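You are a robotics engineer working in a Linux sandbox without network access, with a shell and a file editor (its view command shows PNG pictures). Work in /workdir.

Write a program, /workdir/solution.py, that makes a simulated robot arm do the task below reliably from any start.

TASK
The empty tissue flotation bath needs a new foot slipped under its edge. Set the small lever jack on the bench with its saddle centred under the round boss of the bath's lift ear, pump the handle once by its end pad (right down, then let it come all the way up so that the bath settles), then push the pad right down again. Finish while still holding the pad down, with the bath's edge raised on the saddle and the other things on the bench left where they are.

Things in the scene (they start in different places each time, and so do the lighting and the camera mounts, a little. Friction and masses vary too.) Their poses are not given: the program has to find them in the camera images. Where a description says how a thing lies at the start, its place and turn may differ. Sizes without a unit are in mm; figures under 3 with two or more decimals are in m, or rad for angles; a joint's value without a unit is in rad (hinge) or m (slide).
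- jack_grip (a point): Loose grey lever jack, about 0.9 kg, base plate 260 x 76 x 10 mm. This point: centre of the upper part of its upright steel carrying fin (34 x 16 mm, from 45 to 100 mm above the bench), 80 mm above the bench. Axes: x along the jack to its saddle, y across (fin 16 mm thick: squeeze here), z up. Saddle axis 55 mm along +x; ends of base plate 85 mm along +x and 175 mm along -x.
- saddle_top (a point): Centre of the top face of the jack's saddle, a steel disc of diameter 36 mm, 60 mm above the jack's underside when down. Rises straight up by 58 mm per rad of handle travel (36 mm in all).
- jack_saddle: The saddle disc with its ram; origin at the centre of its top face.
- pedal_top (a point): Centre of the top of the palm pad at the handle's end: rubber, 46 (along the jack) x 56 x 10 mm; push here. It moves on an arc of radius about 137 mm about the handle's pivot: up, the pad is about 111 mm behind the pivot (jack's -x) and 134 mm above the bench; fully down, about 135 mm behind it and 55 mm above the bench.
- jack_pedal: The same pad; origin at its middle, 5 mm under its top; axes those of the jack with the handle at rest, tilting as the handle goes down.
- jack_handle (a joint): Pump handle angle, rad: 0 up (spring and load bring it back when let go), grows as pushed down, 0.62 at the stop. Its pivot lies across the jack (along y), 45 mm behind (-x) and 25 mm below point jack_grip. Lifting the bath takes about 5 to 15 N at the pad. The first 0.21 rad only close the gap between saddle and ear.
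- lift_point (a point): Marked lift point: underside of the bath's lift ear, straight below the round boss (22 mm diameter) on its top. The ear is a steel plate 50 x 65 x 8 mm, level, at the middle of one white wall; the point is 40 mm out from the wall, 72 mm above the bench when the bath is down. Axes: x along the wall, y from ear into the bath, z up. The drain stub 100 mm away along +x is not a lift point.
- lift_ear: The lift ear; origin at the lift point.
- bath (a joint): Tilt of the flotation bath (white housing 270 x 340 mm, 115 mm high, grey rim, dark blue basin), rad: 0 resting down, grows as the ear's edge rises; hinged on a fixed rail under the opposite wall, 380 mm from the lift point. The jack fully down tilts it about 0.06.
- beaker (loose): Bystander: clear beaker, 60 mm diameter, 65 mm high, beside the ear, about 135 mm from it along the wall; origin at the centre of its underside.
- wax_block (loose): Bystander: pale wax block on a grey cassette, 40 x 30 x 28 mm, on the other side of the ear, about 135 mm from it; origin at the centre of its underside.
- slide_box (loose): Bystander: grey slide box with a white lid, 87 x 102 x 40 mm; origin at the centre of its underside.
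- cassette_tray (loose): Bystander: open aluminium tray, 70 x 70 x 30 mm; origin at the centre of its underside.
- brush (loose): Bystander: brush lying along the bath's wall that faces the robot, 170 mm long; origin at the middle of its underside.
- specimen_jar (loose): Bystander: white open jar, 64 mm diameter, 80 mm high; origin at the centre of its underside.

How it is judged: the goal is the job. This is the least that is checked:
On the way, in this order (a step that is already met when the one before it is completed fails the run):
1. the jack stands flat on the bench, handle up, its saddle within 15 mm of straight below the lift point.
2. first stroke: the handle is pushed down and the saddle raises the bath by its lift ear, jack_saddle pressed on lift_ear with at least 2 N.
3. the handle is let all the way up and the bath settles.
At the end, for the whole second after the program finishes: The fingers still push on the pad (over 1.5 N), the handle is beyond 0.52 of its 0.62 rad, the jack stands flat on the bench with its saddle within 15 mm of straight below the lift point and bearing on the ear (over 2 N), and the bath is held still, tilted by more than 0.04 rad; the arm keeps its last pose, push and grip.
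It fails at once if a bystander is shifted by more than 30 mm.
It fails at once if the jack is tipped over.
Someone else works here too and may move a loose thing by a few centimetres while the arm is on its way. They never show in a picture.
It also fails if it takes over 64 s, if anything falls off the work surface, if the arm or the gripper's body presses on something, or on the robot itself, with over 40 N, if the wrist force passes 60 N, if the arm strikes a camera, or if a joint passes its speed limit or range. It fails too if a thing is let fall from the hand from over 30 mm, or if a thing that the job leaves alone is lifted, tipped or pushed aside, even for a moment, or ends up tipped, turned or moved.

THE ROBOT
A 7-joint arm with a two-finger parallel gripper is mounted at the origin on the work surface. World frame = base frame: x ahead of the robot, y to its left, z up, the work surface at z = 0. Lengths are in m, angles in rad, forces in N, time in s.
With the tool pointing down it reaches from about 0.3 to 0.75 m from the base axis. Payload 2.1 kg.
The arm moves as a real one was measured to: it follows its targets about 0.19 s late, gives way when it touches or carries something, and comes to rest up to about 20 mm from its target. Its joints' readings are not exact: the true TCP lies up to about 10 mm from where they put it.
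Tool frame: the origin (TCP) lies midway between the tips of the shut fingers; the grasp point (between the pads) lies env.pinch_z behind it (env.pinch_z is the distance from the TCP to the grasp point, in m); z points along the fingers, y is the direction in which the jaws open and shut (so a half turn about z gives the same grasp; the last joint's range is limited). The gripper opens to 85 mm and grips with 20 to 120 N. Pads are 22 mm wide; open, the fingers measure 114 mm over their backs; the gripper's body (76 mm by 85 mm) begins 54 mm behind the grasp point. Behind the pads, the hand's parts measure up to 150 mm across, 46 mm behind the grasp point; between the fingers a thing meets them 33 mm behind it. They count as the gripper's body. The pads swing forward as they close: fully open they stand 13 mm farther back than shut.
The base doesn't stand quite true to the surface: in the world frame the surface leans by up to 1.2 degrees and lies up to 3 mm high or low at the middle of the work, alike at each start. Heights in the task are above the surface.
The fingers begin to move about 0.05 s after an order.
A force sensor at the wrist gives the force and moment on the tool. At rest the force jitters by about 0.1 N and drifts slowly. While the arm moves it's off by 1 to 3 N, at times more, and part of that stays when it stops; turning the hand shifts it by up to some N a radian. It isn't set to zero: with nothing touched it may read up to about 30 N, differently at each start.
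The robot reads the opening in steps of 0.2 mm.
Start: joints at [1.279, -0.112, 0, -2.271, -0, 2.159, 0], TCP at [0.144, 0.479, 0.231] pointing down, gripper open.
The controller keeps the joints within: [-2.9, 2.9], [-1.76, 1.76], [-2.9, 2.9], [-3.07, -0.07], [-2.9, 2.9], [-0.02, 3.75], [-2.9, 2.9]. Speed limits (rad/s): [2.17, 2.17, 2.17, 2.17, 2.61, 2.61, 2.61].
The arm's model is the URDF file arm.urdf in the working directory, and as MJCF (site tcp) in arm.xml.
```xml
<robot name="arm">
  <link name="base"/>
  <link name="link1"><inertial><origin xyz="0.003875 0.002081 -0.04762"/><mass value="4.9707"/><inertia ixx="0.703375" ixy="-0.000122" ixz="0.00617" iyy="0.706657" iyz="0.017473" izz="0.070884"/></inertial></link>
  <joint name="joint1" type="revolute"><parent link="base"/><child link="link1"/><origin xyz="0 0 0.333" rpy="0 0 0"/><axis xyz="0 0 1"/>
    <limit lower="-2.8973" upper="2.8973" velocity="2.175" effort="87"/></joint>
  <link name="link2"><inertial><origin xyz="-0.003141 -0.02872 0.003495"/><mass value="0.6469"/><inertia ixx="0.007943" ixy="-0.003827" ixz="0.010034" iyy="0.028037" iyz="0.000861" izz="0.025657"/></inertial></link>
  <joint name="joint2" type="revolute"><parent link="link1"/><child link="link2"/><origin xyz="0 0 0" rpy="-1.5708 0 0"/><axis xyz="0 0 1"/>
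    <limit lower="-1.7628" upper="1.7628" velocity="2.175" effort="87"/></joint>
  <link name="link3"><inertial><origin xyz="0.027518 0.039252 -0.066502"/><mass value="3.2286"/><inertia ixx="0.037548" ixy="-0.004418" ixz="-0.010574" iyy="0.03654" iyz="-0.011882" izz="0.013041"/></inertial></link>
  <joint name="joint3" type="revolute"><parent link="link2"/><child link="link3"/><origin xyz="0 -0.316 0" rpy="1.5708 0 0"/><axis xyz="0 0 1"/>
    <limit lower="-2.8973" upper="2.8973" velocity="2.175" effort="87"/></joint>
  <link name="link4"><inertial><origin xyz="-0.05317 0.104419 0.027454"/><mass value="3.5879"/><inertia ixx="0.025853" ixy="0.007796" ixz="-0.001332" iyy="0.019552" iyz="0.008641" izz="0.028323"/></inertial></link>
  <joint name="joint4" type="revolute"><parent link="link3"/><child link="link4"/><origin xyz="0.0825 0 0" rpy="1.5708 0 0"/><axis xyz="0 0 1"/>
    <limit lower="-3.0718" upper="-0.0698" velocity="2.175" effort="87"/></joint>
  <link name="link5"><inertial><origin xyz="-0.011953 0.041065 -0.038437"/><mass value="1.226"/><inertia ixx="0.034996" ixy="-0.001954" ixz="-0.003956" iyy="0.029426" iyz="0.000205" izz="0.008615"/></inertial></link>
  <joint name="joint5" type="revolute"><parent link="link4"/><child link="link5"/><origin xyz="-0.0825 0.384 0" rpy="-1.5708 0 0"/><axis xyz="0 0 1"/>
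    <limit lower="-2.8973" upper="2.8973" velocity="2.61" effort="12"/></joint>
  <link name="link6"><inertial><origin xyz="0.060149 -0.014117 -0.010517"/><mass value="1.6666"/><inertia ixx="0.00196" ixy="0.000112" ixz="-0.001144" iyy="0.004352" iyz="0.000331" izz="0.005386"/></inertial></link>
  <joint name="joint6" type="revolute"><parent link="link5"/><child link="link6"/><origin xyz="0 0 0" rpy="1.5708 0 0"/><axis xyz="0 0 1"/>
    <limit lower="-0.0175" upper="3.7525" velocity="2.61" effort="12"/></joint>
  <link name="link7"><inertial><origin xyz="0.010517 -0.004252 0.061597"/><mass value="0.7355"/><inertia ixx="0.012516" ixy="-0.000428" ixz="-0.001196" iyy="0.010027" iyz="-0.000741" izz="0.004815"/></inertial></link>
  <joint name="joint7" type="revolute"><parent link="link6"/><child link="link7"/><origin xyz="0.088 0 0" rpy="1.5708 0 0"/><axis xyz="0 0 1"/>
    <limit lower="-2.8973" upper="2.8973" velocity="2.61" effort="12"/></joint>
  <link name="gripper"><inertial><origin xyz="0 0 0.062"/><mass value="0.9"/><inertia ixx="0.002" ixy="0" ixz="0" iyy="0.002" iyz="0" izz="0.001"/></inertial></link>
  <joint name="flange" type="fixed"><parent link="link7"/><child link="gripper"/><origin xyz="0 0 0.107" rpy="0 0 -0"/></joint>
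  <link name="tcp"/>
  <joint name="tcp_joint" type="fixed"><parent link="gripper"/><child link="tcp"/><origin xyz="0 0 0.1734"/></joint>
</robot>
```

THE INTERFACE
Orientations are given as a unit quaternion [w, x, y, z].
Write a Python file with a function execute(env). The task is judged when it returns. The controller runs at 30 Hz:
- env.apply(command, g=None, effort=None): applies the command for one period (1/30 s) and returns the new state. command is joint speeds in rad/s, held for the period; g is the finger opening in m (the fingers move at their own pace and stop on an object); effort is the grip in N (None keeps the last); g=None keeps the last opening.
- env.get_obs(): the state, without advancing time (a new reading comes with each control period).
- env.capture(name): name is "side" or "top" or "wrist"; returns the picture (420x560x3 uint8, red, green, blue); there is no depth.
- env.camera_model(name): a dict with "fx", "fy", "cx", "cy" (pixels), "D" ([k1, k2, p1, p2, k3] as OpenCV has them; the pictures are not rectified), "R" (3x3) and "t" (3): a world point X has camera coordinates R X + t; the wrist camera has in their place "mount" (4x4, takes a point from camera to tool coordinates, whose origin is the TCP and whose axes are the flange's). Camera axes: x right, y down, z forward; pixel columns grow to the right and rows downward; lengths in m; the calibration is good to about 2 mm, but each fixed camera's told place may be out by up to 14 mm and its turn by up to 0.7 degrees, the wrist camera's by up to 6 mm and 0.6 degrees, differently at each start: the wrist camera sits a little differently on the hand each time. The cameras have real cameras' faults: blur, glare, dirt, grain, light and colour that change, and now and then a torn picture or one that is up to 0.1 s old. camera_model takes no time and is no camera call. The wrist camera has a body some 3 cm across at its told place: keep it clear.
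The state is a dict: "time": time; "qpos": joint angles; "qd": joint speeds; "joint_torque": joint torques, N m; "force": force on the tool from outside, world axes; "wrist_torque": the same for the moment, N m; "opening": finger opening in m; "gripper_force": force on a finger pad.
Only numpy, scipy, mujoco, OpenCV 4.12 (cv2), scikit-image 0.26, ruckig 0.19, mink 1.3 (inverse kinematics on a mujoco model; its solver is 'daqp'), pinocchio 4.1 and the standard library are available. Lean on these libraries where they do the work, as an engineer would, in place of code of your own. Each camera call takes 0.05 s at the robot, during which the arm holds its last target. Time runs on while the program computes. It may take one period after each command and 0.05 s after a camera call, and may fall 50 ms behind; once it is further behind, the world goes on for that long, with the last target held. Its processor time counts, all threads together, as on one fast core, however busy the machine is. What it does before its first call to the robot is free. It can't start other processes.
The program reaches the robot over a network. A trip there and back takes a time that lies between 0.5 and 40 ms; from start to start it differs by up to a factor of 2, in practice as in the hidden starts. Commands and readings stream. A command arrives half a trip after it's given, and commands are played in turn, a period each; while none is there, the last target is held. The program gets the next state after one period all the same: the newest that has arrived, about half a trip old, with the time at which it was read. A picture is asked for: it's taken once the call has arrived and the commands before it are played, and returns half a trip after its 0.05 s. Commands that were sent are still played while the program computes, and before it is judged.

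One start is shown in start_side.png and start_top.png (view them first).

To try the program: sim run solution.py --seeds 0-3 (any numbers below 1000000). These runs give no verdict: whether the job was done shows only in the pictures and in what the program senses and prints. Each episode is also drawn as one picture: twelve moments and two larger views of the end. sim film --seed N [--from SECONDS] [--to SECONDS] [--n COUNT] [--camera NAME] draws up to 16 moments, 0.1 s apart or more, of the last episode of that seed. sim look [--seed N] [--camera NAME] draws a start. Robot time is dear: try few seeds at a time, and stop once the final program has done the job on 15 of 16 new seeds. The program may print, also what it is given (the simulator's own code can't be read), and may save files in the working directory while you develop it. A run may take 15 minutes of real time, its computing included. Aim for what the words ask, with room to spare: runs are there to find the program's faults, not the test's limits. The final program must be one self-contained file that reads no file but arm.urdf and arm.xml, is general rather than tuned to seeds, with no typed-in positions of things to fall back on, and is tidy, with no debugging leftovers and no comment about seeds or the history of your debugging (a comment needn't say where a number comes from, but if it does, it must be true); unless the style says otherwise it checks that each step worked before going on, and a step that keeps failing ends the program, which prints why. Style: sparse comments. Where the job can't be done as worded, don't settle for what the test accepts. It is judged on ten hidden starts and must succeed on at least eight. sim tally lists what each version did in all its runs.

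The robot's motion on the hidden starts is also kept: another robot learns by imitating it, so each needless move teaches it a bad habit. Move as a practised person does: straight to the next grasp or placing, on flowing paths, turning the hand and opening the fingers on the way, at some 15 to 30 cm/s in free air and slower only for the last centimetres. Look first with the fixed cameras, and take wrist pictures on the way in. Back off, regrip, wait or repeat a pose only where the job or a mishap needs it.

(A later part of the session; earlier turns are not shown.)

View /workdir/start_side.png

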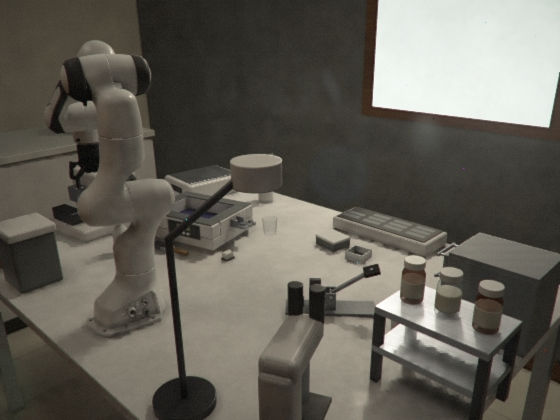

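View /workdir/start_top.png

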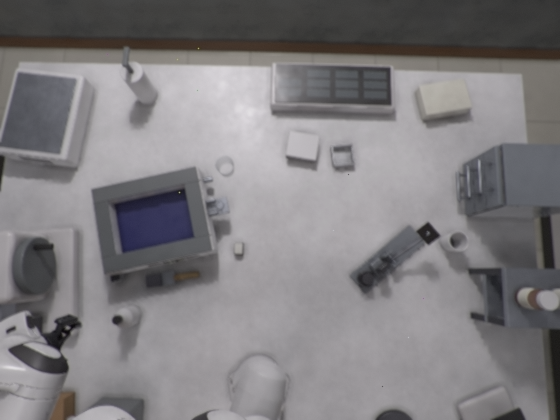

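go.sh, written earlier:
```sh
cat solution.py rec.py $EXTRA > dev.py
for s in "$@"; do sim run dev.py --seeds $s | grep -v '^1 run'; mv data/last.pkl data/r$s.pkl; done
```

```bash
cd /workdir && cat -n solution.py | sed -n 1,430p
```

```bash
cd /workdir && cat -n solution.py | sed -n 430,900p
```

```bash
cd /workdir && cat t_b.py rec.py go.sh ed.py summ.py; ls; sim tally | tail -30
```

```text
     1	"""Set the lever jack under the bath's lift ear, pump it once, and hold the second stroke."""
     2	import itertools
     3	from collections import deque
     4	
     5	import cv2
     6	import mink
     7	import mujoco
     8	import numpy as np
     9	from ruckig import InputParameter, Ruckig, Trajectory
    10	from scipy.spatial.transform import Rotation
    11	
    12	cv2.setNumThreads(1)
    13	
    14	DT = 1 / 30
    15	UP = np.array([0.0, 0.0, 1.0])
    16	DOWN = np.diag([1.0, -1.0, -1.0, 1.0])
    17	
    18	# Jack frame: origin on the bench under the fin, x towards the saddle.
    19	# Bath frame: origin on the bench under the lift point, y into the bath.
    20	GRIP_HEIGHT = 0.080
    21	FIN_THICKNESS = 0.016
    22	SADDLE_X, SADDLE_Z = 0.055, 0.060
    23	PIVOT_X, PIVOT_Z, HANDLE_LENGTH = -0.045, 0.055, 0.137
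    24	PAD_UP_Z = 0.134
    25	PAD_DOWN_Z = 0.058  # of the fingertips, which rest on an edge on the tilted pad
    26	JACK_WEIGHT = 8.8
    27	RIM_HEIGHT = 0.115
    28	
    29	TRAVEL_HEIGHT = 0.25
    30	CARRY_LIFT = 0.10
    31	STAND_OFF = 0.072
    32	SKIM = 0.006
    33	SEATED = 0.007
    34	MAX_HEADING = 0.5
    35	REACH = 0.785
    36	
    37	
    38	class Failure(Exception):
    39	    pass
    40	
    41	
    42	def pose(x, y, z, yaw):
    43	    c, s = np.cos(yaw), np.sin(yaw)
    44	    return np.array([[c, -s, 0, x], [s, c, 0, y], [0, 0, 1, z], [0, 0, 0, 1]])
    45	
    46	
    47	def yaw_of(T):
    48	    return np.arctan2(T[1, 0], T[0, 0])
    49	
    50	
    51	def level(T):
    52	    return pose(*T[:3, 3], yaw_of(T))
    53	
    54	
    55	def transform(T, points):
    56	    return np.asarray(points) @ T[:3, :3].T + T[:3, 3]
    57	
    58	
    59	def wrap(angle):
    60	    return (angle + np.pi) % (2 * np.pi) - np.pi
    61	
    62	
    63	def spread(limit, step):
    64	    n = round(limit / step)
    65	    return np.arange(-n, n + 1) * step
    66	
    67	
    68	def square(limit, step):
    69	    return np.stack(np.meshgrid(*[spread(limit, step)] * 2), -1).reshape(-1, 2)
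    70	
    71	
    72	# ---------------------------------------------------------------- edge models
    73	
    74	def edges(corners, step, dark_left=False, closed=False):
    75	    """Samples along a polyline given in mm. Rows: point (m), direction, whether its left is darker."""
    76	    corners = np.array(corners, float)
    77	    rows = []
    78	    for a, b in zip(corners, np.roll(corners, -1, 0) if closed else corners[1:]):
    79	        length = np.linalg.norm(b - a)
    80	        n = max(1, round(length / step))
    81	        rows += [[*(a + (b - a) * (i + 0.5) / n) / 1000, *(b - a) / length, dark_left] for i in range(n)]
    82	    return np.array(rows)
    83	
    84	
    85	def rectangle(x0, x1, y0, y1, z):
    86	    return [(x0, y0, z), (x1, y0, z), (x1, y1, z), (x0, y1, z)]
    87	
    88	
    89	def circle(x, z, radius, n):
    90	    return [(x + radius * np.cos(a), radius * np.sin(a), z) for a in (np.arange(n) / n - 0.5) * 2 * np.pi]
    91	
    92	
    93	def both_sides(corners, step, dark_left=False):
    94	    return np.vstack([edges(corners, step, dark_left),
    95	                      edges([(x, -y, z) for x, y, z in corners[::-1]], step, dark_left)])
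    96	
    97	
    98	PAD_CORNERS = [(-155 + 0.952 * x, y, 135 - 0.305 * x) for x, y, _ in rectangle(-23, 23, -28, 28, 0)]
    99	PAD = edges(PAD_CORNERS, 1.5, True, closed=True)
   100	# Base plate, pad and ram collar.
   101	JACK_OUTLINE = np.vstack([
   102	    both_sides([(-175, -38, 10), (85, -38, 10)], 10, True),
   103	    edges([(85, -38, 10), (85, 38, 10)], 5, True),
   104	    edges([(-175, 38, 10), (-175, -38, 10)], 4, True),
   105	    edges(PAD_CORNERS, 6, True, closed=True),
   106	    edges(circle(55, 44, 24, 16)[2:15], 5, True)])
   107	# With saddle, fin, the block under it, the pivot's cheeks and axle, and the handle.
   108	JACK = np.vstack([
   109	    JACK_OUTLINE,
   110	    edges(circle(55, 60, 18, 16), 4, closed=True),
   111	    both_sides([(-14, 7.7, 99), (14, 7.7, 99)], 6),
   112	    both_sides([(15, 0, 100), (15, 6, 100)], 1.5),
   113	    both_sides([(-16.5, 0, 100), (-16.5, 6, 100)], 1.5),
   114	    both_sides([(17.5, 10, 46), (17.5, 23, 46)], 2.5),
   115	    both_sides([(-17, 10, 46), (-17, 23, 46)], 2.5),
   116	    both_sides([(-15, 25, 46), (15, 25, 46)], 8),
   117	    both_sides([(-57, 17.5, 69), (-31, 17.5, 69)], 7),
   118	    both_sides([(-57, 22.5, 69), (-31, 22.5, 69)], 7),
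   119	    both_sides([(-29, 18, 69), (-29, 22, 69)], 1),
   120	    both_sides([(-40.7, 8, 55), (-40.7, 16, 55)], 2),
   121	    both_sides([(-60, 6.8, 66), (-120, 6.8, 109)], 10)])
   122	RIM = np.vstack([
   123	    edges(rectangle(-131.5, 131.5, 44, 377, 115), 12, True, closed=True),
   124	    edges(rectangle(-81, 81, 93, 323, 115), 12, closed=True)])
   125	EAR = np.vstack([
   126	    edges([(-25, 8, 80), (-25, -25, 80), (25, -25, 80), (25, 8, 80)], 3),
   127	    edges(circle(0, 86, 11, 12), 3, closed=True),
   128	    edges([(-24, 36, 96), (-24, 8, 96), (-17.5, 8, 96), (-17.5, 36, 96)], 4),
   129	    edges([(24, 36, 96), (24, 8, 96), (17.5, 8, 96), (17.5, 36, 96)], 4),
   130	    edges([(91.4, 36, 49), (91.4, 8, 49), (108.6, 8, 49), (108.6, 36, 49)], 4)])
   131	BATH = np.vstack([EAR, RIM[RIM[:, 1] < 0.2]])
   132	SLIDE_BOX = edges(rectangle(-51, 51, -43.5, 43.5, 40)[::-1], 6, True, closed=True)
   133	TRAY = edges(rectangle(-35, 35, -35, 35, 30), 5, closed=True)
   134	# The open fingers, in the tool frame.
   135	FINGERS = np.vstack([
   136	    both_sides([(11, 42.7, -40), (11, 42.7, -13), (-11, 42.7, -13)], 2, True),
   137	    both_sides([(-11, 44, -50), (-11, 44, -13)][::-1], 2),
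   138	    both_sides([(-11, 44, -13), (-11, 50.2, -13), (-11, 50.2, -50), (-11, 44, -50)], 1.5)])
   139	
   140	
   141	# --------------------------------------------------------------------- vision
   142	
   143	class View:
   144	    """One picture with its camera, for fitting edge models."""
   145	
   146	    def __init__(self, image, camera, cam_to_world):
   147	        self.image = image
   148	        self.K = np.array([[camera["fx"], 0, camera["cx"]], [0, camera["fy"], camera["cy"]], [0, 0, 1]])
   149	        self.D = np.asarray(camera["D"], float)
   150	        self.centre = cam_to_world[:3, 3]
   151	        self.world_to_cam = np.linalg.inv(cam_to_world)
   152	        grey = cv2.GaussianBlur(cv2.cvtColor(image, cv2.COLOR_RGB2GRAY).astype(np.float32), (0, 0), 0.9)
   153	        self.log = cv2.log(grey + 0.25 * float(grey.mean()) + 1)
   154	        self.sharp = [cv2.Sobel(self.log, -1, *d, scale=0.125) for d in ((1, 0), (0, 1))]
   155	        self.soft = [2.6 * cv2.GaussianBlur(g, (0, 0), 2.4) for g in self.sharp]
   156	        self.noise = 0.02 + 3 * float(np.median(np.abs([g[::5, ::5] for g in self.sharp])))
   157	        self.clear = np.zeros(grey.shape, np.uint8)
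   158	        self.clear[3:-3, 3:-3] = 1
   159	
   160	    def project(self, points):
   161	        """Pixels of world points, and their derivatives by the points."""
   162	        cam = transform(self.world_to_cam, points)
   163	        cam[:, 2] = np.maximum(cam[:, 2], np.abs(cam[:, :2]).max(1) / 1.2)
   164	        pixels, jac = cv2.projectPoints(cam, np.zeros(3), np.zeros(3), self.K, self.D)
   165	        return pixels[:, 0], jac[:, 3:6].reshape(-1, 2, 3) @ self.world_to_cam[:3, :3]
   166	
   167	    def on_plane(self, pixel, z):
   168	        ray = cv2.undistortPoints(np.array([[pixel]], float), self.K, self.D)[0, 0]
   169	        ray = np.r_[ray, 1] @ self.world_to_cam[:3, :3]
   170	        return self.centre + ray * (z - self.centre[2]) / ray[2]
   171	
   172	    def hide(self, T, *bounds):
   173	        """Ignore what a box in frame T covers."""
   174	        pixels = self.project(transform(T, list(itertools.product(*bounds))))[0]
   175	        for layer in self.clear, *self.sharp, *self.soft:
   176	            cv2.fillConvexPoly(layer, cv2.convexHull(pixels.astype(np.int32)), 0)
   177	
   178	    def samples(self, model, T):
   179	        points = transform(T, model[:, :3])
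   180	        pixels, jac = self.project(points)
   181	        tangent = np.einsum("nij,nj->ni", jac, model[:, 3:6] @ T[:3, :3].T)
   182	        normal = tangent[:, ::-1] * [-1, 1] / np.linalg.norm(tangent, axis=1, keepdims=True)
   183	        return points, pixels, jac, normal
   184	
   185	    def visible(self, model, T):
   186	        pixels = self.project(transform(T, model[:, :3]))[0]
   187	        return cv2.remap(self.clear, pixels[:, None].astype(np.float32), None, cv2.INTER_NEAREST)[:, 0] > 0
   188	
   189	    def evidence(self, gradient, u, v, normal, model):
   190	        """From 0 to 1: how much like the sample's edge the picture is at each of its trial pixels."""
   191	        gx, gy = (cv2.remap(g, u, v, cv2.INTER_LINEAR) for g in gradient)
   192	        nx, ny = normal.T[:, :, None].astype(np.float32)
   193	        across = gx * nx + gy * ny
   194	        either_way = model[:, 6] == 0
   195	        across[either_way] = np.abs(across[either_way])
   196	        across = np.maximum(across - np.abs(gx * ny - gy * nx), 0)
   197	        return across / (across + self.noise)
   198	
   199	    def at_height(self, T, model, z):
   200	        """The pose moved along the line of sight to height z."""
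   201	        sight = self.centre - transform(T, model[:, :3].mean(0))
   202	        return pose(*(sight * (z - T[2, 3]) / sight[2]), 0) @ T
   203	
   204	    def search(self, gradient, model, T, shifts, turns=(0,), rises=(0,)):
   205	        """Best pose and score on a grid: level shifts, turns, and rises along the line of sight."""
   206	        shifts = np.c_[shifts, np.ones(len(shifts))].astype(np.float32)
   207	        middle = transform(T, model[:, :3].mean(0))
   208	        best, best_score = T, -1
   209	        for turn, rise in itertools.product(turns, rises):
   210	            trial = self.at_height(pose(*middle, turn) @ pose(*-middle, 0) @ T, model, T[2, 3] + rise)
   211	            _, pixels, jac, normal = self.samples(model, trial)
   212	            u, v = (np.c_[jac[:, i, :2], pixels[:, i]].astype(np.float32) @ shifts.T for i in (0, 1))
   213	            score = self.evidence(gradient, u, v, normal, model).mean(0)
   214	            if score.max() > best_score:
   215	                best, best_score = pose(*shifts[score.argmax(), :2], 0, 0) @ trial, score.max()
   216	        return best, best_score
   217	
   218	    def refine(self, model, T, rise=0.01, tilt=0.012):
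   219	        """Robust least squares on nearby edges. Returns the pose and the share of samples it meets."""
   220	        prior = np.diag(1 / np.square([0.02, 0.02, rise, tilt, tilt, 0.05]))
   221	        moved = np.zeros(6)
   222	        for span in (4, 3, 2, 2):
   223	            points, pixels, jac, normal = self.samples(model, T)
   224	            offsets = np.linspace(-span, span, 25)
   225	            u, v = ((pixels[:, i, None] + offsets * normal[:, i, None]).astype(np.float32) for i in (0, 1))
   226	            found = self.evidence(self.sharp, u, v, normal, model)
   227	            k = (found * (1 - 0.35 * (offsets / span) ** 2)).argmax(1)
   228	            miss, found = offsets[k], found[np.arange(len(k)), k]
   229	            pull = np.einsum("ni,nij->nj", normal, jac)
   230	            A = np.c_[pull, np.cross(points - T[:3, 3], pull)]
   231	            delta = np.zeros(6)
   232	            for _ in range(3):
   233	                weight = found ** 2 / (1 + ((miss - A @ delta) / (0.3 * span)) ** 2)
   234	                delta = np.linalg.solve(A.T * weight @ A + prior, A.T * weight @ miss - prior @ moved)
   235	            moved += delta
   236	            T = T.copy()
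   237	            T[:3, :3] = Rotation.from_rotvec(delta[3:]).as_matrix() @ T[:3, :3]
   238	            T[:3, 3] += delta[:3]
   239	        met = (found > 0.25) & (np.abs(miss - A @ delta) < 1.3)
   240	        return T, met.sum() / max(len(model), 40)
   241	
   242	    def fit(self, model, guess, reach=0, turn=0, rise=0.008):
   243	        """Close-range fit; reach, turn and rise say how far out the guess may be. None if the thing isn't there."""
   244	        T = guess
   245	        if reach:
   246	            outline = model[model[:, 6] > 0][::2] if turn else model
   247	            T, _ = self.search(self.soft, outline, T, square(reach, 0.004), spread(turn, 0.07))
   248	        model = model[self.visible(model, T)]
   249	        if len(model) < 25:
   250	            return None
   251	        T, _ = self.search(self.soft, model, T, square(0.0075, 0.0015), spread(0.03, 0.03), spread(rise, rise))
   252	        T = self.at_height(T, model, guess[2, 3])
   253	        # Long parallel edges fix a thing's place along them poorly, so that direction gets its own search.
   254	        along = np.outer(spread(0.028, 0.0007), T[:2, 0])
   255	        T, _ = self.search(self.sharp, model, T, along, rises=spread(rise, rise / 2))
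   256	        T, _ = self.search(self.sharp, model, T, square(0.0028, 0.0007), spread(0.015, 0.015),
   257	                           spread(rise / 2, rise / 4))
   258	        T, share = self.refine(model, T, rise / 2)
   259	        return T if share > 0.58 else None
   260	
   261	
   262	def find_bath(view):
   263	    """From above: the blue basin says where to fit the rim. Which end has the ear is left open."""
   264	    rgb = cv2.GaussianBlur(view.image.astype(np.float32), (0, 0), 2) + 5
   265	    blue = np.log(2 * rgb[..., 2] / (rgb[..., 0] + rgb[..., 1]))
   266	    blue -= np.median(blue)
   267	    count, _, stats, centres = cv2.connectedComponentsWithStats(np.uint8(blue > 0.4 * np.quantile(blue, 0.992)))
   268	    if count < 2:
   269	        return None
   270	    basin = view.on_plane(centres[1 + stats[1:, cv2.CC_STAT_AREA].argmax()], RIM_HEIGHT - 0.015)
   271	    guess = pose(*(basin - RIM[:, :3].mean(0))[:2], 0, 0)
   272	    T, _ = view.search(view.sharp, RIM[::2], guess, square(0.06, 0.005), spread(np.pi / 2, 0.05))
   273	    T, share = view.refine(RIM, T, 0.005, 0.002)
   274	    return pose(*T[:2, 3], 0, yaw_of(T)) if share > 0.58 else None
   275	
   276	
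   277	def find_jack(view, bath):
   278	    """From above: fit the outline at the darkest narrow patches within the arm's reach."""
   279	    darkness = cv2.blur(cv2.morphologyEx(view.log, cv2.MORPH_BLACKHAT, np.ones((45, 45), np.uint8)), (41, 41))
   280	    ground = [(r * np.cos(a), r * np.sin(a), 0) for r in np.arange(0.3, 0.75, 0.015) for a in spread(1.2, 0.025)]
   281	    ground = np.array(ground)[np.linalg.norm(ground - transform(bath, RIM[:, :3].mean(0)), axis=1) > 0.28]
   282	    dark = cv2.remap(darkness, view.project(ground)[0][:, None].astype(np.float32), None, cv2.INTER_LINEAR)[:, 0]
   283	    for _ in range(6):
   284	        spot = ground[dark.argmax()]
   285	        dark[np.linalg.norm(ground - spot, axis=1) < 0.08] = 0
   286	        guess = pose(*(spot - JACK_OUTLINE[:, :3].mean(0))[:2], 0, 0)
   287	        T, _ = view.search(view.sharp, JACK_OUTLINE[::2], guess, square(0.072, 0.006), spread(np.pi, 0.08))
   288	        T, _ = view.search(view.sharp, JACK_OUTLINE, T, square(0.008, 0.002), spread(0.06, 0.02))
   289	        T, share = view.refine(JACK_OUTLINE, T, 0.002, 0.002)
   290	        if share > 0.65:
   291	            return level(T)
   292	    return None
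   293	
   294	
   295	def find_boxes(view, bath, jack):
   296	    """From above: outline points of whatever looks like the slide box or the tray, in front of the ear."""
   297	    view.hide(bath, (-0.14, 0.14), (0.035, 0.38), (0, RIM_HEIGHT))
   298	    view.hide(bath, (-0.028, 0.028), (-0.028, 0.04), (0.07, 0.1))
   299	    view.hide(jack, (-0.178, 0.088), (-0.041, 0.041), (0, 0.06))
   300	    view.hide(jack, (-0.18, -0.13), (-0.031, 0.031), (0.12, 0.145))
   301	    points = [np.empty((0, 3))]
   302	    # The box's white lid may show against the bench on two sides only.
   303	    for model, symmetry, enough in (SLIDE_BOX, np.pi, 0.53), (TRAY, np.pi / 2, 0.76):
   304	        # Each patch gets its own best fit, so that a bold thing can't hide a faint one.
   305	        for x, y in itertools.product(spread(0.12, 0.12), (-0.12, -0.22, -0.32)):
   306	            guess = bath @ pose(x, y, 0, 0)
   307	            T, score = view.search(view.sharp, model[::2], guess, square(0.07, 0.005), np.arange(0, symmetry, 0.13))
   308	            if score > 0.3:
   309	                T, _ = view.search(view.sharp, model, T, square(0.006, 0.002), spread(0.06, 0.06))
   310	                T, share = view.refine(model, T, 0.002, 0.002)
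   311	                if share > enough:
   312	                    points.append(transform(T, model[:, :3]))
   313	    return np.vstack(points)
   314	
   315	
   316	def best_heading(bath, obstacles):
   317	    """The least turn of the jack about the lift point that keeps its lane clear and its pad within reach."""
   318	    obstacles = transform(np.linalg.inv(bath), obstacles)
   319	
   320	    def room(heading):
   321	        turn = pose(0, 0, 0, heading)
   322	        across, along, _ = transform(turn.T, obstacles).T
   323	        gaps = np.maximum(np.abs(across) - 0.038, -along - 0.23 - STAND_OFF)
   324	        pad = transform(bath @ turn, [0, PIVOT_X - HANDLE_LENGTH - SADDLE_X, 0])
   325	        return min(np.min(gaps, initial=0.02), REACH - np.linalg.norm(pad[:2]))
   326	
   327	    return max(spread(MAX_HEADING, 0.025), key=lambda heading: room(heading) - 0.005 * abs(heading))
   328	
   329	
   330	# --------------------------------------------------------------------- motion
   331	
   332	class Move:
   333	    """A jerk-limited displacement in (x, y, z, yaw), straight or bowed. Moves that overlap add up."""
   334	
   335	    def __init__(self, delta, speed, accel, bow):
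   336	        s = np.linspace(0, 1, 101)[:, None]
   337	        self.path = (1 - s) * delta - 4 * s * (1 - s) * np.r_[bow, 0]
   338	        steps = np.diff(self.path, axis=0)
   339	        self.arc = np.r_[0, np.cumsum(np.maximum(np.linalg.norm(steps[:, :3], axis=1), 0.18 * abs(steps[:, 3])) + 1e-9)]
   340	        limits = InputParameter(1)
   341	        limits.current_position, limits.target_position = [0], [self.arc[-1]]
   342	        limits.max_velocity, limits.max_acceleration, limits.max_jerk = [speed], [accel], [6 * accel]
   343	        self.timing = Trajectory(1)
   344	        Ruckig(1).calculate(limits, self.timing)
   345	        self.time_left = self.timing.duration
   346	
   347	    def advance(self):
   348	        """Play one period; returns the displacement still to come."""
   349	        self.time_left = max(self.time_left - DT, 0)
   350	        travelled = self.timing.at_time(self.timing.duration - self.time_left)[0][0]
   351	        return np.array([np.interp(travelled, self.arc, column) for column in self.path.T])
   352	
   353	
   354	class Arm:
   355	    """Keeps the tool pointing down along (x, y, z, yaw) moves, making up for the arm's give and friction."""
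   356	
   357	    # The arm acts as springs and dampers at the joints and at the flange, behind a delay.
   358	    STIFFNESS = np.diag([40, 30, 50, 25, 35, 25, 10]), np.diag([400, 400, 400, 15, 15, 15])
   359	    DAMPING = np.diag([5.8, 8.8, 5, 5.4, 3.2, 2.7, 1.4]), np.diag([37, 37, 37, 2, 2, 2])
   360	    FRICTION = np.array([0.8, 0.75, 0.8, 0.85, 0.4, 0.55, 0.35])
   361	    # True joint angles less their readings, from a hand-eye calibration.
   362	    READING_OFFSET = np.array([0.006, -0.002, -0.005, -0.003, 0.012, -0.015, 0.038])
   363	    DELAY = 0.09
   364	    SAG = 4.0
   365	
   366	    def __init__(self, env):
   367	        self.env = env
   368	        self.model = mujoco.MjModel.from_xml_path("arm.xml")
   369	        self.planned, self.measured = mink.Configuration(self.model), mink.Configuration(self.model)
   370	        self.tool_task = mink.FrameTask("tcp", "site", 1.0, 1.0)
   371	        self.elbow_task = mink.PostureTask(self.model, [0, 0, 0.1, 0, 0, 0, 0])
   372	        self.elbow_task.set_target(np.zeros(7))
   373	        self.limits = [mink.ConfigurationLimit(self.model, min_distance_from_limits=0.08)]
   374	        self.obs = env.get_obs()
   375	        q = self.joints()
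   376	        self.planned.update(q)
   377	        self.linearise()
   378	        self.target = q + self.joints_per_newton * self.SAG
   379	        self.sent = [(-np.inf, q)]
   380	        self.ideal, self.ideal_speed, self.ideal_time = q.copy(), np.zeros(7), self.obs["time"]
   381	        self.goal = np.r_[self.position(), yaw_of(self.tool())]
   382	        self.ref = self.goal.copy()
   383	        self.moves = []
   384	        self.trim = np.zeros(7)
   385	        self.trimming = True
   386	        self.lift = self.lift_goal = 0.0
   387	        self.opening = self.effort = None
   388	        self.forces = deque([self.obs["force"][2]], maxlen=15)
   389	
   390	    def joints(self):
   391	        return self.obs["qpos"] + self.READING_OFFSET
   392	
   393	    def tool(self, ago=0.0):
   394	        self.measured.update(self.joints() - ago * self.obs["qd"])
   395	        return self.measured.get_transform_frame_to_world("tcp", "site").as_matrix()
   396	
   397	    def position(self):
   398	        return self.tool()[:3, 3]
   399	
   400	    def force(self, readings=3):
   401	        """Upward force on the tool, not zeroed: the median of the latest readings."""
   402	        return np.median(list(self.forces)[-readings:])
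   403	
   404	    def linearise(self):
   405	        """Joint-space mass, stiffness and damping at the planned pose, and the give under a vertical force."""
   406	        data, J, J_tcp = self.planned.data, np.zeros((6, 7)), np.zeros((3, 7))
   407	        mujoco.mj_jacBody(self.model, data, J[:3], J[3:], self.model.body("gripper").id)
   408	        mujoco.mj_jacSite(self.model, data, J_tcp, None, self.model.site("tcp").id)
   409	        self.mass = self.planned.get_inertia_matrix()
   410	        self.stiffness = self.STIFFNESS[0] + J.T @ self.STIFFNESS[1] @ J
   411	        self.damping = self.DAMPING[0] + J.T @ self.DAMPING[1] @ J
   412	        self.joints_per_newton = np.linalg.solve(self.stiffness, J_tcp[2])
   413	        self.give = J_tcp[2] @ self.joints_per_newton
   414	
   415	    def move(self, goal, speed=0.28, accel=0.7, bow=(0, 0, 0)):
   416	        """Start a move from the present goal; it blends with those still under way."""
   417	        goal = np.array(goal, float)
   418	        self.moves.append(Move(goal - self.goal, speed, accel, bow))
   419	        self.goal = goal
   420	
   421	    def time_left(self):
   422	        return max((move.time_left for move in self.moves), default=0)
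   423	
   424	    def step(self):
   425	        self.ref = self.goal - sum(move.advance() for move in self.moves)
   426	        self.moves = [move for move in self.moves if move.time_left > 0]
   427	        before = self.planned.q
   428	        self.tool_task.set_target(mink.SE3.from_matrix(pose(*self.ref) @ DOWN))
   429	        for _ in range(2):
   430	            speeds = mink.solve_ik(self.planned, [self.tool_task, self.elbow_task], DT, "daqp", 1e-6,
```

```text
   430	            speeds = mink.solve_ik(self.planned, [self.tool_task, self.elbow_task], DT, "daqp", 1e-6,
   431	                                   limits=self.limits)
   432	            self.planned.integrate_inplace(speeds, DT)
   433	        self.linearise()
   434	        q = self.planned.q
   435	        speed = (q - before) / DT
   436	        # The lead gives every joint the same lag, which keeps the tool on its path.
   437	        q = q + np.linalg.solve(self.stiffness, self.damping @ speed) - 0.1 * speed
   438	        wanted = (q + self.trim + np.linalg.solve(self.stiffness, self.FRICTION * np.tanh(speed / 0.02))
   439	                  + self.joints_per_newton * (self.lift + self.SAG))
   440	        self.lift += np.clip(self.lift_goal - self.lift, -2, 2)
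   441	        wanted = np.clip(wanted, *(self.model.jnt_range + [0.05, -0.05]).T)
   442	        command = np.clip((wanted - self.target) / DT, -1.9, 1.9)
   443	        self.target += command * DT
   444	        self.obs = self.env.apply(command, self.opening, self.effort)
   445	        self.forces.append(self.obs["force"][2])
   446	        self.sent = self.sent[-10:] + [(self.obs["time"] - DT / 2 + self.DELAY, q)]
   447	        self.update_trim()
   448	
   449	    def update_trim(self):
   450	        """Integrate the difference from an ideal arm, one with the same lag but no friction or load."""
   451	        h = DT / 4
   452	        inverse = np.linalg.inv(self.mass + h * self.damping)
   453	        while self.ideal_time < self.obs["time"] - h / 2:
   454	            self.ideal_time += h
   455	            pull = next((q for due, q in reversed(self.sent) if due <= self.ideal_time), self.sent[0][1]) - self.ideal
   456	            self.ideal_speed = inverse @ (self.mass @ self.ideal_speed + h * self.stiffness @ pull)
   457	            self.ideal += h * self.ideal_speed
   458	        if self.trimming:
   459	            rate = 3.0 / (1 + np.abs(self.ideal_speed).max() / 0.4)
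   460	            self.trim = np.clip(self.trim + rate * DT * np.clip(self.ideal - self.joints(), -0.02, 0.02), -0.07, 0.07)
   461	
   462	    def run(self, until_left=0.0):
   463	        while self.time_left() > until_left:
   464	            self.step()
   465	
   466	    def wait(self, seconds, done=lambda: False):
   467	        for _ in range(round(seconds / DT)):
   468	            if done():
   469	                return True
   470	            self.step()
   471	        return done()
   472	
   473	    def arrived(self, tolerance):
   474	        return not self.moves and np.linalg.norm(self.position() - self.goal[:3]) < tolerance
   475	
   476	    def halt(self):
   477	        """Drop what is left of all moves."""
   478	        self.moves = []
   479	        self.goal = self.ref.copy()
   480	
   481	
   482	# ----------------------------------------------------------------------- task
   483	
   484	class Job:
   485	    def __init__(self, env):
   486	        self.env = env
   487	        self.arm = Arm(env)
   488	        self.camera = env.camera_model("wrist")
   489	        self.mount = np.array(self.camera["mount"])
   490	        self.jack = self.bath = None
   491	        self.hand_turn = 0.0
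   492	        self.held = None
   493	        self.pad_z = None
   494	
   495	    def wrist_view(self):
   496	        arm = self.arm
   497	        image = self.env.capture("wrist")
   498	        arm.obs = self.env.get_obs()
   499	        tool = arm.tool(ago=0.057)
   500	        view = View(image, self.camera, tool @ self.mount)
   501	        half = arm.obs["opening"] / 2
   502	        for side in (1, -1):
   503	            view.hide(tool, (-0.013, 0.013), (side * (half - 0.001), side * (half + 0.012)),
   504	                      (-0.06, 0.002 - 7.2 * half ** 2))
   505	            view.hide(tool, (-0.02, 0.02), (side * half, side * 0.075), (-0.1, -0.045 - 7.2 * half ** 2))
   506	        view.hide(tool, (-0.036, 0.036), (-0.04, 0.04), (-0.12, -0.1))
   507	        return view, tool
   508	
   509	    def survey(self):
   510	        camera = self.env.camera_model("top")
   511	        cam_to_world = np.linalg.inv(np.r_[np.c_[camera["R"], camera["t"]], [[0, 0, 0, 1]]])
   512	        for _ in range(5):
   513	            view = View(self.env.capture("top"), camera, cam_to_world)
   514	            self.bath = find_bath(view)
   515	            self.jack = None if self.bath is None else find_jack(view, self.bath)
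   516	            if self.jack is not None:
   517	                break
   518	        else:
   519	            raise Failure("the top camera doesn't show the bath and the jack")
   520	        # The ear is on the end wall that faces the free bench, where the jack stands.
   521	        middle = RIM[:, 1].mean()
   522	        if transform(np.linalg.inv(self.bath), self.jack[:3, 3])[1] > middle:
   523	            self.bath = self.bath @ pose(0, 2 * middle, 0, np.pi)
   524	
   525	    def calibrate_mount(self):
   526	        """The open fingers show how the wrist camera really sits."""
   527	        for _ in range(3):
   528	            view = View(self.env.capture("wrist"), self.camera, self.mount)
   529	            T, _ = view.search(view.sharp, FINGERS, np.eye(4), square(0.008, 0.0007), rises=spread(0.008, 0.002))
   530	            T, share = view.refine(FINGERS, T, tilt=0.005)
   531	            if share > 0.5:
   532	                self.mount = np.linalg.inv(T) @ self.mount
   533	                return
   534	
   535	    def choose_grasp(self):
   536	        """Prefer the wrist camera over the saddle, unless the wrist's range forbids it or forces the long turn."""
   537	        x, y = self.jack[:2, 3]
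   538	        bearing = np.arctan2(y, x)
   539	        yaw = bearing + wrap(yaw_of(self.jack) + np.pi - bearing)
   540	        self.hand_turn = np.pi
   541	        if abs(yaw - bearing) > 2.5 or abs(yaw - wrap(yaw_of(self.bath) - np.pi / 2)) > 3.4:
   542	            yaw = bearing + wrap(yaw_of(self.jack) - bearing)
   543	            self.hand_turn = 0.0
   544	        return yaw
   545	
   546	    def above_jack(self, x, z):
   547	        """Tool goal at (x, 0, z) in the jack's frame, lined up with the jack."""
   548	        yaw = self.arm.goal[3]
   549	        return np.r_[transform(self.jack, [x, 0, z]), yaw + wrap(yaw_of(self.jack) + self.hand_turn - yaw)]
   550	
   551	    def fit_jack(self, view, guess, *leeway):
   552	        view.hide(self.bath, (-0.026, 0.026), (-0.026, 0.04), (0.072, 0.08))
   553	        return view.fit(JACK, guess, *leeway)
   554	
   555	    def sight_ear(self):
   556	        """Bath poses from a few wrist pictures: two that agree, or three, so that a stale one is outvoted."""
   557	        sightings = []
   558	        for _ in range(5):
   559	            found = self.wrist_view()[0].fit(BATH, self.bath, 0.056)
   560	            if found is not None:
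   561	                sightings.append(np.r_[found[:3, 3], yaw_of(found)])
   562	            if len(sightings) == 3 or (len(sightings) == 2 and np.linalg.norm(np.subtract(*sightings)[:2]) < 0.003):
   563	                break
   564	            self.arm.wait(0.13)
   565	        return sightings
   566	
   567	    def fly_to_jack(self):
   568	        """One sweep to above the jack, bowed so that the wrist camera passes over the ear."""
   569	        arm = self.arm
   570	        start, end, ear = arm.goal[:3], np.r_[self.jack[:2, 3], TRAVEL_HEIGHT], self.bath[:3, 3]
   571	        ahead = np.r_[(end - start)[:2], 0] / np.linalg.norm((end - start)[:2])
   572	        aside = np.cross(UP, ahead)
   573	        offset = (ear - start) @ aside
   574	        arm.move([*end, self.choose_grasp()], bow=aside * (offset - np.clip(offset, -0.05, 0.05)))
   575	        arm.wait(arm.time_left(), lambda: (ear - (arm.tool() @ self.mount)[:3, 3]) @ ahead < 0.10)
   576	
   577	        sightings = self.sight_ear()
   578	        if not sightings:
   579	            # Go back for pictures without motion blur.
   580	            arm.run(0.5)
   581	            over_jack = arm.goal
   582	            arm.move([*transform(self.bath, [0, -0.05, TRAVEL_HEIGHT]), yaw_of(self.bath) - np.pi / 2])
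   583	            arm.wait(arm.time_left() + 0.2)
   584	            sightings = self.sight_ear()
   585	            if not sightings:
   586	                raise Failure("the wrist camera didn't find the lift ear")
   587	            arm.move(over_jack)
   588	        bath = pose(*np.median(sightings, axis=0))
   589	        # The top camera's error is much the same at the jack.
   590	        self.jack[:2, 3] += bath[:2, 3] - self.bath[:2, 3]
   591	        self.bath = bath
   592	        arm.run(0.85)
   593	
   594	    def descend_to_fin(self, reach, turn):
   595	        """Come down over the fin, following the jack in the wrist pictures. False if the way is blocked."""
   596	        arm = self.arm
   597	        hover, committed = 0.105, False
   598	        arm.move(self.above_jack(0, hover), 0.17, 0.5)
   599	        for _ in range(10):
   600	            arm.wait(0.3)
   601	            if committed:
   602	                arm.wait(1.0, lambda: arm.ref[2] - arm.goal[2] < 0.02)
   603	                arm.move(self.above_jack(0, GRIP_HEIGHT - self.env.pinch_z), 0.10, 0.4)
   604	                arm.wait(1.0, lambda: self.height() < 0.125)
   605	            found = self.fit_jack(self.wrist_view()[0], self.jack, reach, turn)
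   606	            steady = found is not None and np.linalg.norm((found - self.jack)[:2, 3]) < 0.007
   607	            if found is not None:
   608	                self.jack = level(found)
   609	            if committed and steady:
   610	                break
   611	            if committed:
   612	                arm.halt()
   613	            arm.move(self.above_jack(0, hover), 0.15, 0.6)
   614	            committed = found is not None and np.linalg.norm((arm.goal - arm.ref)[:2]) < 0.03
   615	        else:
   616	            raise Failure("the wrist camera didn't get a steady fix on the jack")
   617	        arm.opening = 0.05
   618	        free = arm.force(15)
   619	        arm.move(self.above_jack(0, GRIP_HEIGHT - self.env.pinch_z), 0.05, 0.6)
   620	        arm.wait(2.0, lambda: arm.arrived(0.005) or arm.force() - free > 8)
   621	        return arm.force() - free <= 8
   622	
   623	    def height(self):
   624	        """Of the TCP above the bench under the jack."""
   625	        return self.arm.position()[2] - self.jack[2, 3]
   626	
   627	    def holding(self):
   628	        return abs(self.arm.obs["opening"] - FIN_THICKNESS) < 0.004
   629	
   630	    def grip(self):
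   631	        """Close on the fin and note where the jack sits in the hand."""
   632	        arm = self.arm
   633	        arm.opening, arm.effort, arm.trimming = 0.0, 100, False
   634	        arm.wait(1.0, lambda: arm.obs["gripper_force"] > 40)
   635	        if not self.holding():
   636	            return False
   637	        view, tool = self.wrist_view()
   638	        x, _, z = transform(np.linalg.inv(tool), self.jack[:3, 3])
   639	        self.held = pose(x, 0, z, self.hand_turn) @ DOWN
   640	        found = self.fit_jack(view, tool @ self.held, 0, 0, 0.004)
   641	        if found is not None:
   642	            self.held = np.linalg.inv(tool) @ found
   643	        # The bench height at the jack is better known than the ear's from the sweep.
   644	        self.bath[2, 3] += 0.7 * ((tool @ self.held)[2, 3] - self.bath[2, 3])
   645	        return True
   646	
   647	    def pick(self, reach, turn):
   648	        arm = self.arm
   649	        for _ in range(3):
   650	            if self.descend_to_fin(reach, turn) and self.grip():
   651	                arm.lift_goal, arm.trimming = JACK_WEIGHT, True
   652	                return
   653	            arm.halt()
   654	            arm.opening, arm.trimming = 0.085, True
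   655	            arm.wait(0.4)
   656	            arm.move(self.above_jack(0, 0.2))
   657	            arm.run(0.2)
   658	        raise Failure("couldn't grip the jack's fin")
   659	
   660	    def at_ear(self, short, height):
   661	        """Tool goal that puts the held saddle short of the lift point, the jack at a height above the bench."""
   662	        yaw = wrap(yaw_of(self.bath) + np.pi / 2 + yaw_of(self.held) - self.hand_turn) - self.hand_turn
   663	        saddle = transform(pose(0, 0, 0, yaw) @ DOWN @ self.held, [SADDLE_X, 0, SADDLE_Z])
   664	        return np.r_[transform(self.bath, [0, -short, SADDLE_Z + height]) - saddle, yaw]
   665	
   666	    def carry(self):
   667	        """Lift the jack over the other things, turn it on the way, and bring it down in front of the ear."""
   668	        arm = self.arm
   669	        arm.move(arm.goal + [0, 0, CARRY_LIFT, 0], 0.22)
   670	        arm.run(0.5)
   671	        arm.move(self.at_ear(STAND_OFF, CARRY_LIFT), 0.26, 0.6)
   672	        arm.run(0.55)
   673	        arm.move(self.at_ear(STAND_OFF, SKIM), 0.16, 0.5)
   674	        arm.run(0.55)
   675	        if not self.holding():
   676	            raise Failure("the jack slipped from the fingers")
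   677	
   678	    def seat(self):
   679	        """Slide the saddle under the ear, just clear of the bench, and set the jack down."""
   680	        arm = self.arm
   681	        arm.move(self.at_ear(0, SKIM), 0.08, 0.3)
   682	        places = [self.bath[:2, 3].copy()]
   683	        # Only a camera on the saddle's side sees the ear from here.
   684	        for time_left in (0.6, 0.2) if self.hand_turn else ():
   685	            arm.run(time_left)
   686	            found = self.wrist_view()[0].fit(BATH, self.bath, 0.012, rise=0.003)
   687	            if found is not None:
   688	                places.append(found[:2, 3])
   689	                self.bath[:2, 3] = np.median(places, axis=0)
   690	                arm.move(self.at_ear(0, SKIM), 0.05, 0.5)
   691	        arm.run(0.1)
   692	        arm.wait(0.8, lambda: np.linalg.norm((arm.position() - arm.goal[:3])[:2]) < 0.0035)
   693	
   694	        carried = arm.force(15)
   695	        arm.trimming = False
   696	        arm.move(self.at_ear(0, -0.016), 0.03, 0.4)
   697	        arm.wait(1.2, lambda: arm.force() - carried > 2.5)
   698	        arm.halt()
   699	        arm.lift_goal, arm.goal[2] = 0.0, arm.position()[2]
   700	        arm.move(arm.goal - [0, 0, 0.014, 0], 0.015, 0.4)
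   701	        if not arm.wait(1.4, lambda: arm.force() - carried > 0.65 * JACK_WEIGHT):
   702	            raise Failure("the bench didn't take the jack's weight")
   703	        arm.halt()
   704	        self.jack = level(arm.tool() @ self.held)
   705	
   706	    def let_go(self):
   707	        """Open, rise, and look at jack and ear together. True if the saddle is under the boss."""
   708	        arm = self.arm
   709	        arm.opening = 0.065
   710	        arm.wait(1.0, lambda: arm.obs["opening"] > 0.028)
   711	        arm.trimming = True
   712	        arm.move(self.above_jack(0, PAD_UP_Z + 0.026), 0.17)
   713	        arm.wait(1.0, lambda: self.height() > 0.088)
   714	        missed = False
   715	        for _ in range(5):
   716	            view, _ = self.wrist_view()
   717	            seen = view.fit(BATH, self.bath, 0.016)
   718	            bath = self.bath if seen is None else seen
   719	            self.bath = pose(*bath[:2, 3], self.jack[2, 3], yaw_of(bath))
   720	            jack = self.fit_jack(view, pose(*self.jack[:2, 3], bath[2, 3], yaw_of(self.jack)), 0, 0, 0.004)
   721	            if jack is not None:
   722	                saddle = transform(np.linalg.inv(bath) @ jack, [SADDLE_X, 0, SADDLE_Z])
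   723	                centred = np.linalg.norm(saddle[:2]) < SEATED
   724	                # A miss is believed only the second time.
   725	                if centred or missed:
   726	                    self.jack = pose(*jack[:2, 3], self.jack[2, 3], yaw_of(jack))
   727	                    return centred
   728	                missed = True
   729	            arm.wait(0.15)
   730	        raise Failure("couldn't see where the jack stands under the ear")
   731	
   732	    def on_arc(self, z):
   733	        """Tool goal on the pad's arc, at a height above the bench."""
   734	        rise = np.clip(z, PIVOT_Z, PAD_UP_Z) - PIVOT_Z
   735	        return self.above_jack(PIVOT_X - np.sqrt(HANDLE_LENGTH ** 2 - rise ** 2), z)
   736	
   737	    def go_to_pad(self):
   738	        arm = self.arm
   739	        arm.opening = 0.0
   740	        arm.move(self.on_arc(PAD_UP_Z + 0.026), 0.25)
   741	        arm.run(0.25)
   742	
   743	    def stroke(self, z, rate):
   744	        """Move the pushing point to height z. The tool keeps to the arc; how far it lags becomes the push."""
   745	        arm = self.arm
   746	        coming = self.height() + 0.24 * rate
   747	        self.pad_z += 0.4 * (max(coming, z) - self.pad_z)
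   748	        arm.goal = self.on_arc(self.pad_z)
   749	        arm.lift = arm.lift_goal = (z - self.pad_z) / arm.give
   750	        arm.step()
   751	
   752	    def press(self, free):
   753	        """Push the pad down to its stop and keep pushing. Returns the pushing point's height."""
   754	        arm = self.arm
   755	        arm.trimming = False
   756	        z = self.pad_z = arm.goal[2] - self.jack[2, 3]
   757	        heights, loads, rate = [], [], 0.0
   758	        while True:
   759	            height, push = self.height(), arm.force() - free
   760	            heights.append(height)
   761	            if PAD_DOWN_Z + 0.01 < height < PAD_DOWN_Z + 0.035:
   762	                loads.append(push)
   763	            stalled = len(heights) > 6 and heights[-7] - height < 0.001
   764	            if stalled and abs(height - PAD_DOWN_Z) < 0.01 and push > 4:
   765	                break
   766	            if push > 32 or height < PAD_DOWN_Z - 0.015 or len(heights) > 6 / DT:
   767	                raise Failure(f"the handle didn't reach its stop (fingers at {height * 1000:.0f} mm, {push:.0f} N)")
   768	            wanted = -np.clip(2.5 * (height + 0.2 * rate - PAD_DOWN_Z), 0.025, 0.12)
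   769	            rate += np.clip(wanted - rate, -0.02, 0.02)
   770	            z += rate * DT
   771	            self.stroke(z, 0 if stalled else rate)
   772	        if np.median(loads) < 3.5:
   773	            raise Failure("the handle went down without the bath's load on it")
   774	        return z
   775	
   776	    def release(self, z, free):
   777	        """Let the pad ride up with the fingers until they are clear of it, and see that it is up."""
   778	        arm = self.arm
   779	        bench = arm.position()[2] - PAD_DOWN_Z
   780	        top, rate = PAD_UP_Z + 0.016, 0.0
   781	        while z < top:
   782	            rate = min(rate + 0.02, 0.13, 0.02 + np.sqrt(0.6 * (top - z)))
   783	            z += rate * DT
   784	            self.stroke(z, rate)
   785	        arm.moves, arm.lift_goal, arm.trimming = [], 0.0, True
   786	        arm.move(self.on_arc(top), 0.1)
   787	        for _ in range(6):
   788	            arm.wait(0.4)
   789	            pad = self.wrist_view()[0].fit(PAD, self.jack)
   790	            if pad is not None and pad[2, 3] > bench - 0.011 and arm.force() - free < 3.5:
   791	                return
   792	        raise Failure("the handle didn't come all the way up")
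   793	
   794	    def run(self):
   795	        arm = self.arm
   796	        self.survey()
   797	        self.calibrate_mount()
   798	        self.fly_to_jack()
   799	        self.pick(0.072, 0.35)
   800	        self.carry()
   801	        for _ in range(3):
   802	            self.seat()
   803	            if self.let_go():
   804	                break
   805	            self.pick(0.012, 0)
   806	        else:
   807	            raise Failure("couldn't centre the saddle under the boss")
   808	        self.go_to_pad()
   809	        free = arm.force(15)
   810	        self.release(self.press(free), free)
   811	        self.press(free)
   812	        arm.wait(0.4)
   813	
   814	
   815	def execute(env):
   816	    try:
   817	        Job(env).run()
   818	    except Failure as failure:
   819	        print("Stopped:", failure)
```

```text
import pickle
from solution import *
from t_top import draw
c=pickle.load(open('data/s3.pkl','rb'))['m_top']; old=View.refine
def ref(s,*a,**k): s.last=old(s,*a,**k); return s.last
View.refine=ref; L=[]
for s in range(100,260):
    v=View(cv2.imread(f'looks/{s}.png')[:,:,::-1].copy(),c,np.linalg.inv(np.r_[np.c_[c["R"], c["t"]], [[0, 0, 0, 1]]])); b=find_bath(v); lb=v.last; j=find_jack(v,lb[0])
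    L.append((round(float(lb[1]),2),round(float(v.last[1]),2),s,draw(v,[(RIM,lb[0]),(JACK_OUTLINE,v.last[0])],1,1.0)))
a=sorted(L,key=lambda l:l[0])[:3]; b=sorted(L,key=lambda l:l[1])[:3]; print([l[:3] for l in sorted(L,key=lambda l:l[0])[:8]],[l[:3] for l in sorted(L,key=lambda l:l[1])[:8]])
cv2.imwrite('pics/a.png',np.vstack([np.hstack([l[3] for l in x]) for x in (a,b)])[:,:,::-1])

import pickle as _pk, time as _tm, traceback as _tb
np.set_printoptions(precision=1,suppress=True,linewidth=200)
_R=dict(steps=[],fits=[],ev=[],top=[])
def _hook():
    step=Arm.step
    def s(a):
        step(a); _R['steps'].append((a.obs,a.ref.copy(),a.target.copy(),a.trim.copy(),a.lift,a.ideal.copy()))
    Arm.step=s
    refine=View.refine
    def r(v,*a,**k):
        o=refine(v,*a,**k); v.last=o; return o
    View.refine=r
    fit=View.fit
    def f(v,model,guess,reach=0,turn=0,rise=.008):
        v.last=None; t=_tm.process_time(); o=fit(v,model,guess,reach,turn,rise)
        _R['fits'].append(dict(img=v.image,clear=v.clear.copy(),c2w=np.linalg.inv(v.world_to_cam),name='jack' if model is JACK else 'pad' if model is PAD else 'bath',guess=guess.copy(),reach=reach,turn=turn,rise=rise,out=o,last=v.last,obs=_R['job'].arm.obs,cpu=_tm.process_time()-t,phase=_R['ev'][-1][1],mount=_R['job'].mount)); return o
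    View.fit=f
    for n in 'survey calibrate_mount fly_to_jack descend_to_fin grip carry seat let_go go_to_pad press release'.split():
        def w(n=n,g=getattr(Job,n)):
            def h(j,*a):
                _R['job']=j; _R['ev'].append((j.arm.obs['time'],n)); o=g(j,*a)
                if n=='let_go': _R.setdefault('mis',[]).append(transform(np.linalg.inv(j.bath),transform(j.jack,[SADDLE_X,0,0]))*1e3)
                return o
            return h
        setattr(Job,n,w())
_hook(); _ex=execute
def execute(env):
    cap=env.capture
    class E:
        def __getattr__(s,n): return getattr(env,n)
        def capture(s,n):
            i=cap(n); _R['top'].append((n,i)) if len(_R['steps'])==0 else 0; return i
    try: _ex(E())
    except Exception: print(_tb.format_exc())
    j=_R.pop('job'); _R['cam']=j.camera; _R['camtop']=env.camera_model('top'); _R['final']=(j.jack,j.bath,j.held,j.hand_turn)
    print('A' if j.hand_turn else 'B',' '.join('%s@%.1f'%(n[:6],t) for t,n in _R['ev']),'mis',_R.get('mis'))
    _R['end']=[env.get_obs()]
    for _ in range(30): _R['end'].append(env.apply(np.zeros(7)))
    _R['endpics']=[cap(n) for n in ('side','top')]
    _pk.dump(_R,open('data/last.pkl','wb'))
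cat solution.py rec.py $EXTRA > dev.py
for s in "$@"; do sim run dev.py --seeds $s | grep -v '^1 run'; mv data/last.pkl data/r$s.pkl; done
s=open('solution.py').read()
def rep(a,b):
    global s
    assert a in s,a
    s=s.replace(a,b)
def between(a,b,new):
    global s
    i=s.index(a); j=s.index(b,i); s=s[:i]+new+s[j:]
def save(): open('solution.py','w').write(s)
from show import *
for s in sys.argv[1:]:
    R=pickle.load(open(f'data/r{s}.pkl','rb')); S=R['steps']; t=np.array([x[0]['time'] for x in S]); jz=R['final'][0]
    W=np.array([fk(x[0]['qpos']+Arm.READING_OFFSET)[:3,3] for x in S]); P=transform(np.linalg.inv(jz),W)*1e3; F=np.array([x[0]['force'] for x in S])
    print(s,' '.join('%s:%s%s'%(f['phase'][:2]+f['name'][0],'%.2f'%f['last'][1] if f['last'] else '-','' if f['out'] is not None else '!') for f in R['fits']))
    E={n:np.searchsorted(t,tt) for tt,n in R['ev']}
    if 'release' not in E: continue
    F=F-np.median(F[E['press']-4:E['press']],0); i=E['press']
    fly=np.median([f['out'][:3,3] for f in R['fits'] if f['phase']=='fly_to_jack' and f['out'] is not None],0); pad=[f for f in R['fits'] if f['name']=='pad'][-1]['out']
    print('   fly-final',(fly-R['final'][1][:3,3])*1e3,'slide z',P[E['seat']+22:E['seat']+40,2].mean().round(1)-P[E['let_go'],2].round(1),'Fseat',np.abs(F[E['seat']:E['let_go']]+[0,0,9]).max(0),'stop',P[E['release']],P[-1],'load %.1f'%np.median(F[i:,2][(P[i:,2]>68)&(P[i:,2]<93)]),'Fend',R['end'][-1]['force']-(S[-1][0]['force']-F[-1]),'pad %.1f'%((pad[2,3]-W[E['release'],2]+.058)*1e3),'dyaw %.1f'%np.degrees(wrap(yaw_of(pad)-yaw_of(jz))))
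arm.urdf
arm.xml
armsim.py
bench.py
calib.py
d2.py
d3.py
data
dev.py
dims.py
ed.py
fing.py
go.sh
ident.py
looks
padchk.py
pics
probe0.py
probe1.py
rec.py
refit.py
show.py
solution.py
start_side.png
start_top.png
summ.py
sw.py
t3.py
t_b.py
t_box.py
t_box2.py
t_ctl.py
t_top.py
tri.py
v0.py
v1.py
v2.py
v3.py
vis.py
x_meas.py
version 1, probe0.py: 2 runs, on seeds 0-1; peak wrist force 0 N, highest fall 0 mm, largest shift of a thing to be left alone 0 mm
version 2, probe0.py: 14 runs, on seeds 2-15; peak wrist force 0 N, highest fall 0 mm, largest shift of a thing to be left alone 0 mm
version 3, probe1.py: 1 runs, on seeds 12; peak wrist force 1 N, highest fall 0 mm, largest shift of a thing to be left alone 0 mm
version 4, dev.py: 1 runs, on seeds 12; peak wrist force 22 N, highest fall 0 mm, largest shift of a thing to be left alone 0 mm
version 5, dev.py: 1 runs, on seeds 12; peak wrist force 26 N, highest fall 0 mm, largest shift of a thing to be left alone 0 mm
version 6, dev.py: 4 runs, on seeds 0,3,8,13; peak wrist force 15 N, highest fall 0 mm, largest shift of a thing to be left alone 0 mm
version 7, dev.py: 4 runs, on seeds 1,5,9,14; peak wrist force 17 N, highest fall 0 mm, largest shift of a thing to be left alone 0 mm
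version 8, dev.py: 3 runs, on seeds 2,7,10; peak wrist force 15 N, highest fall 0 mm, largest shift of a thing to be left alone 0 mm
version 9, dev.py: 6 runs, on seeds 4,6,11,15-17; peak wrist force 60 N, highest fall 0 mm, largest shift of a thing to be left alone 0 mm
The program as it stands hasn't run.
```

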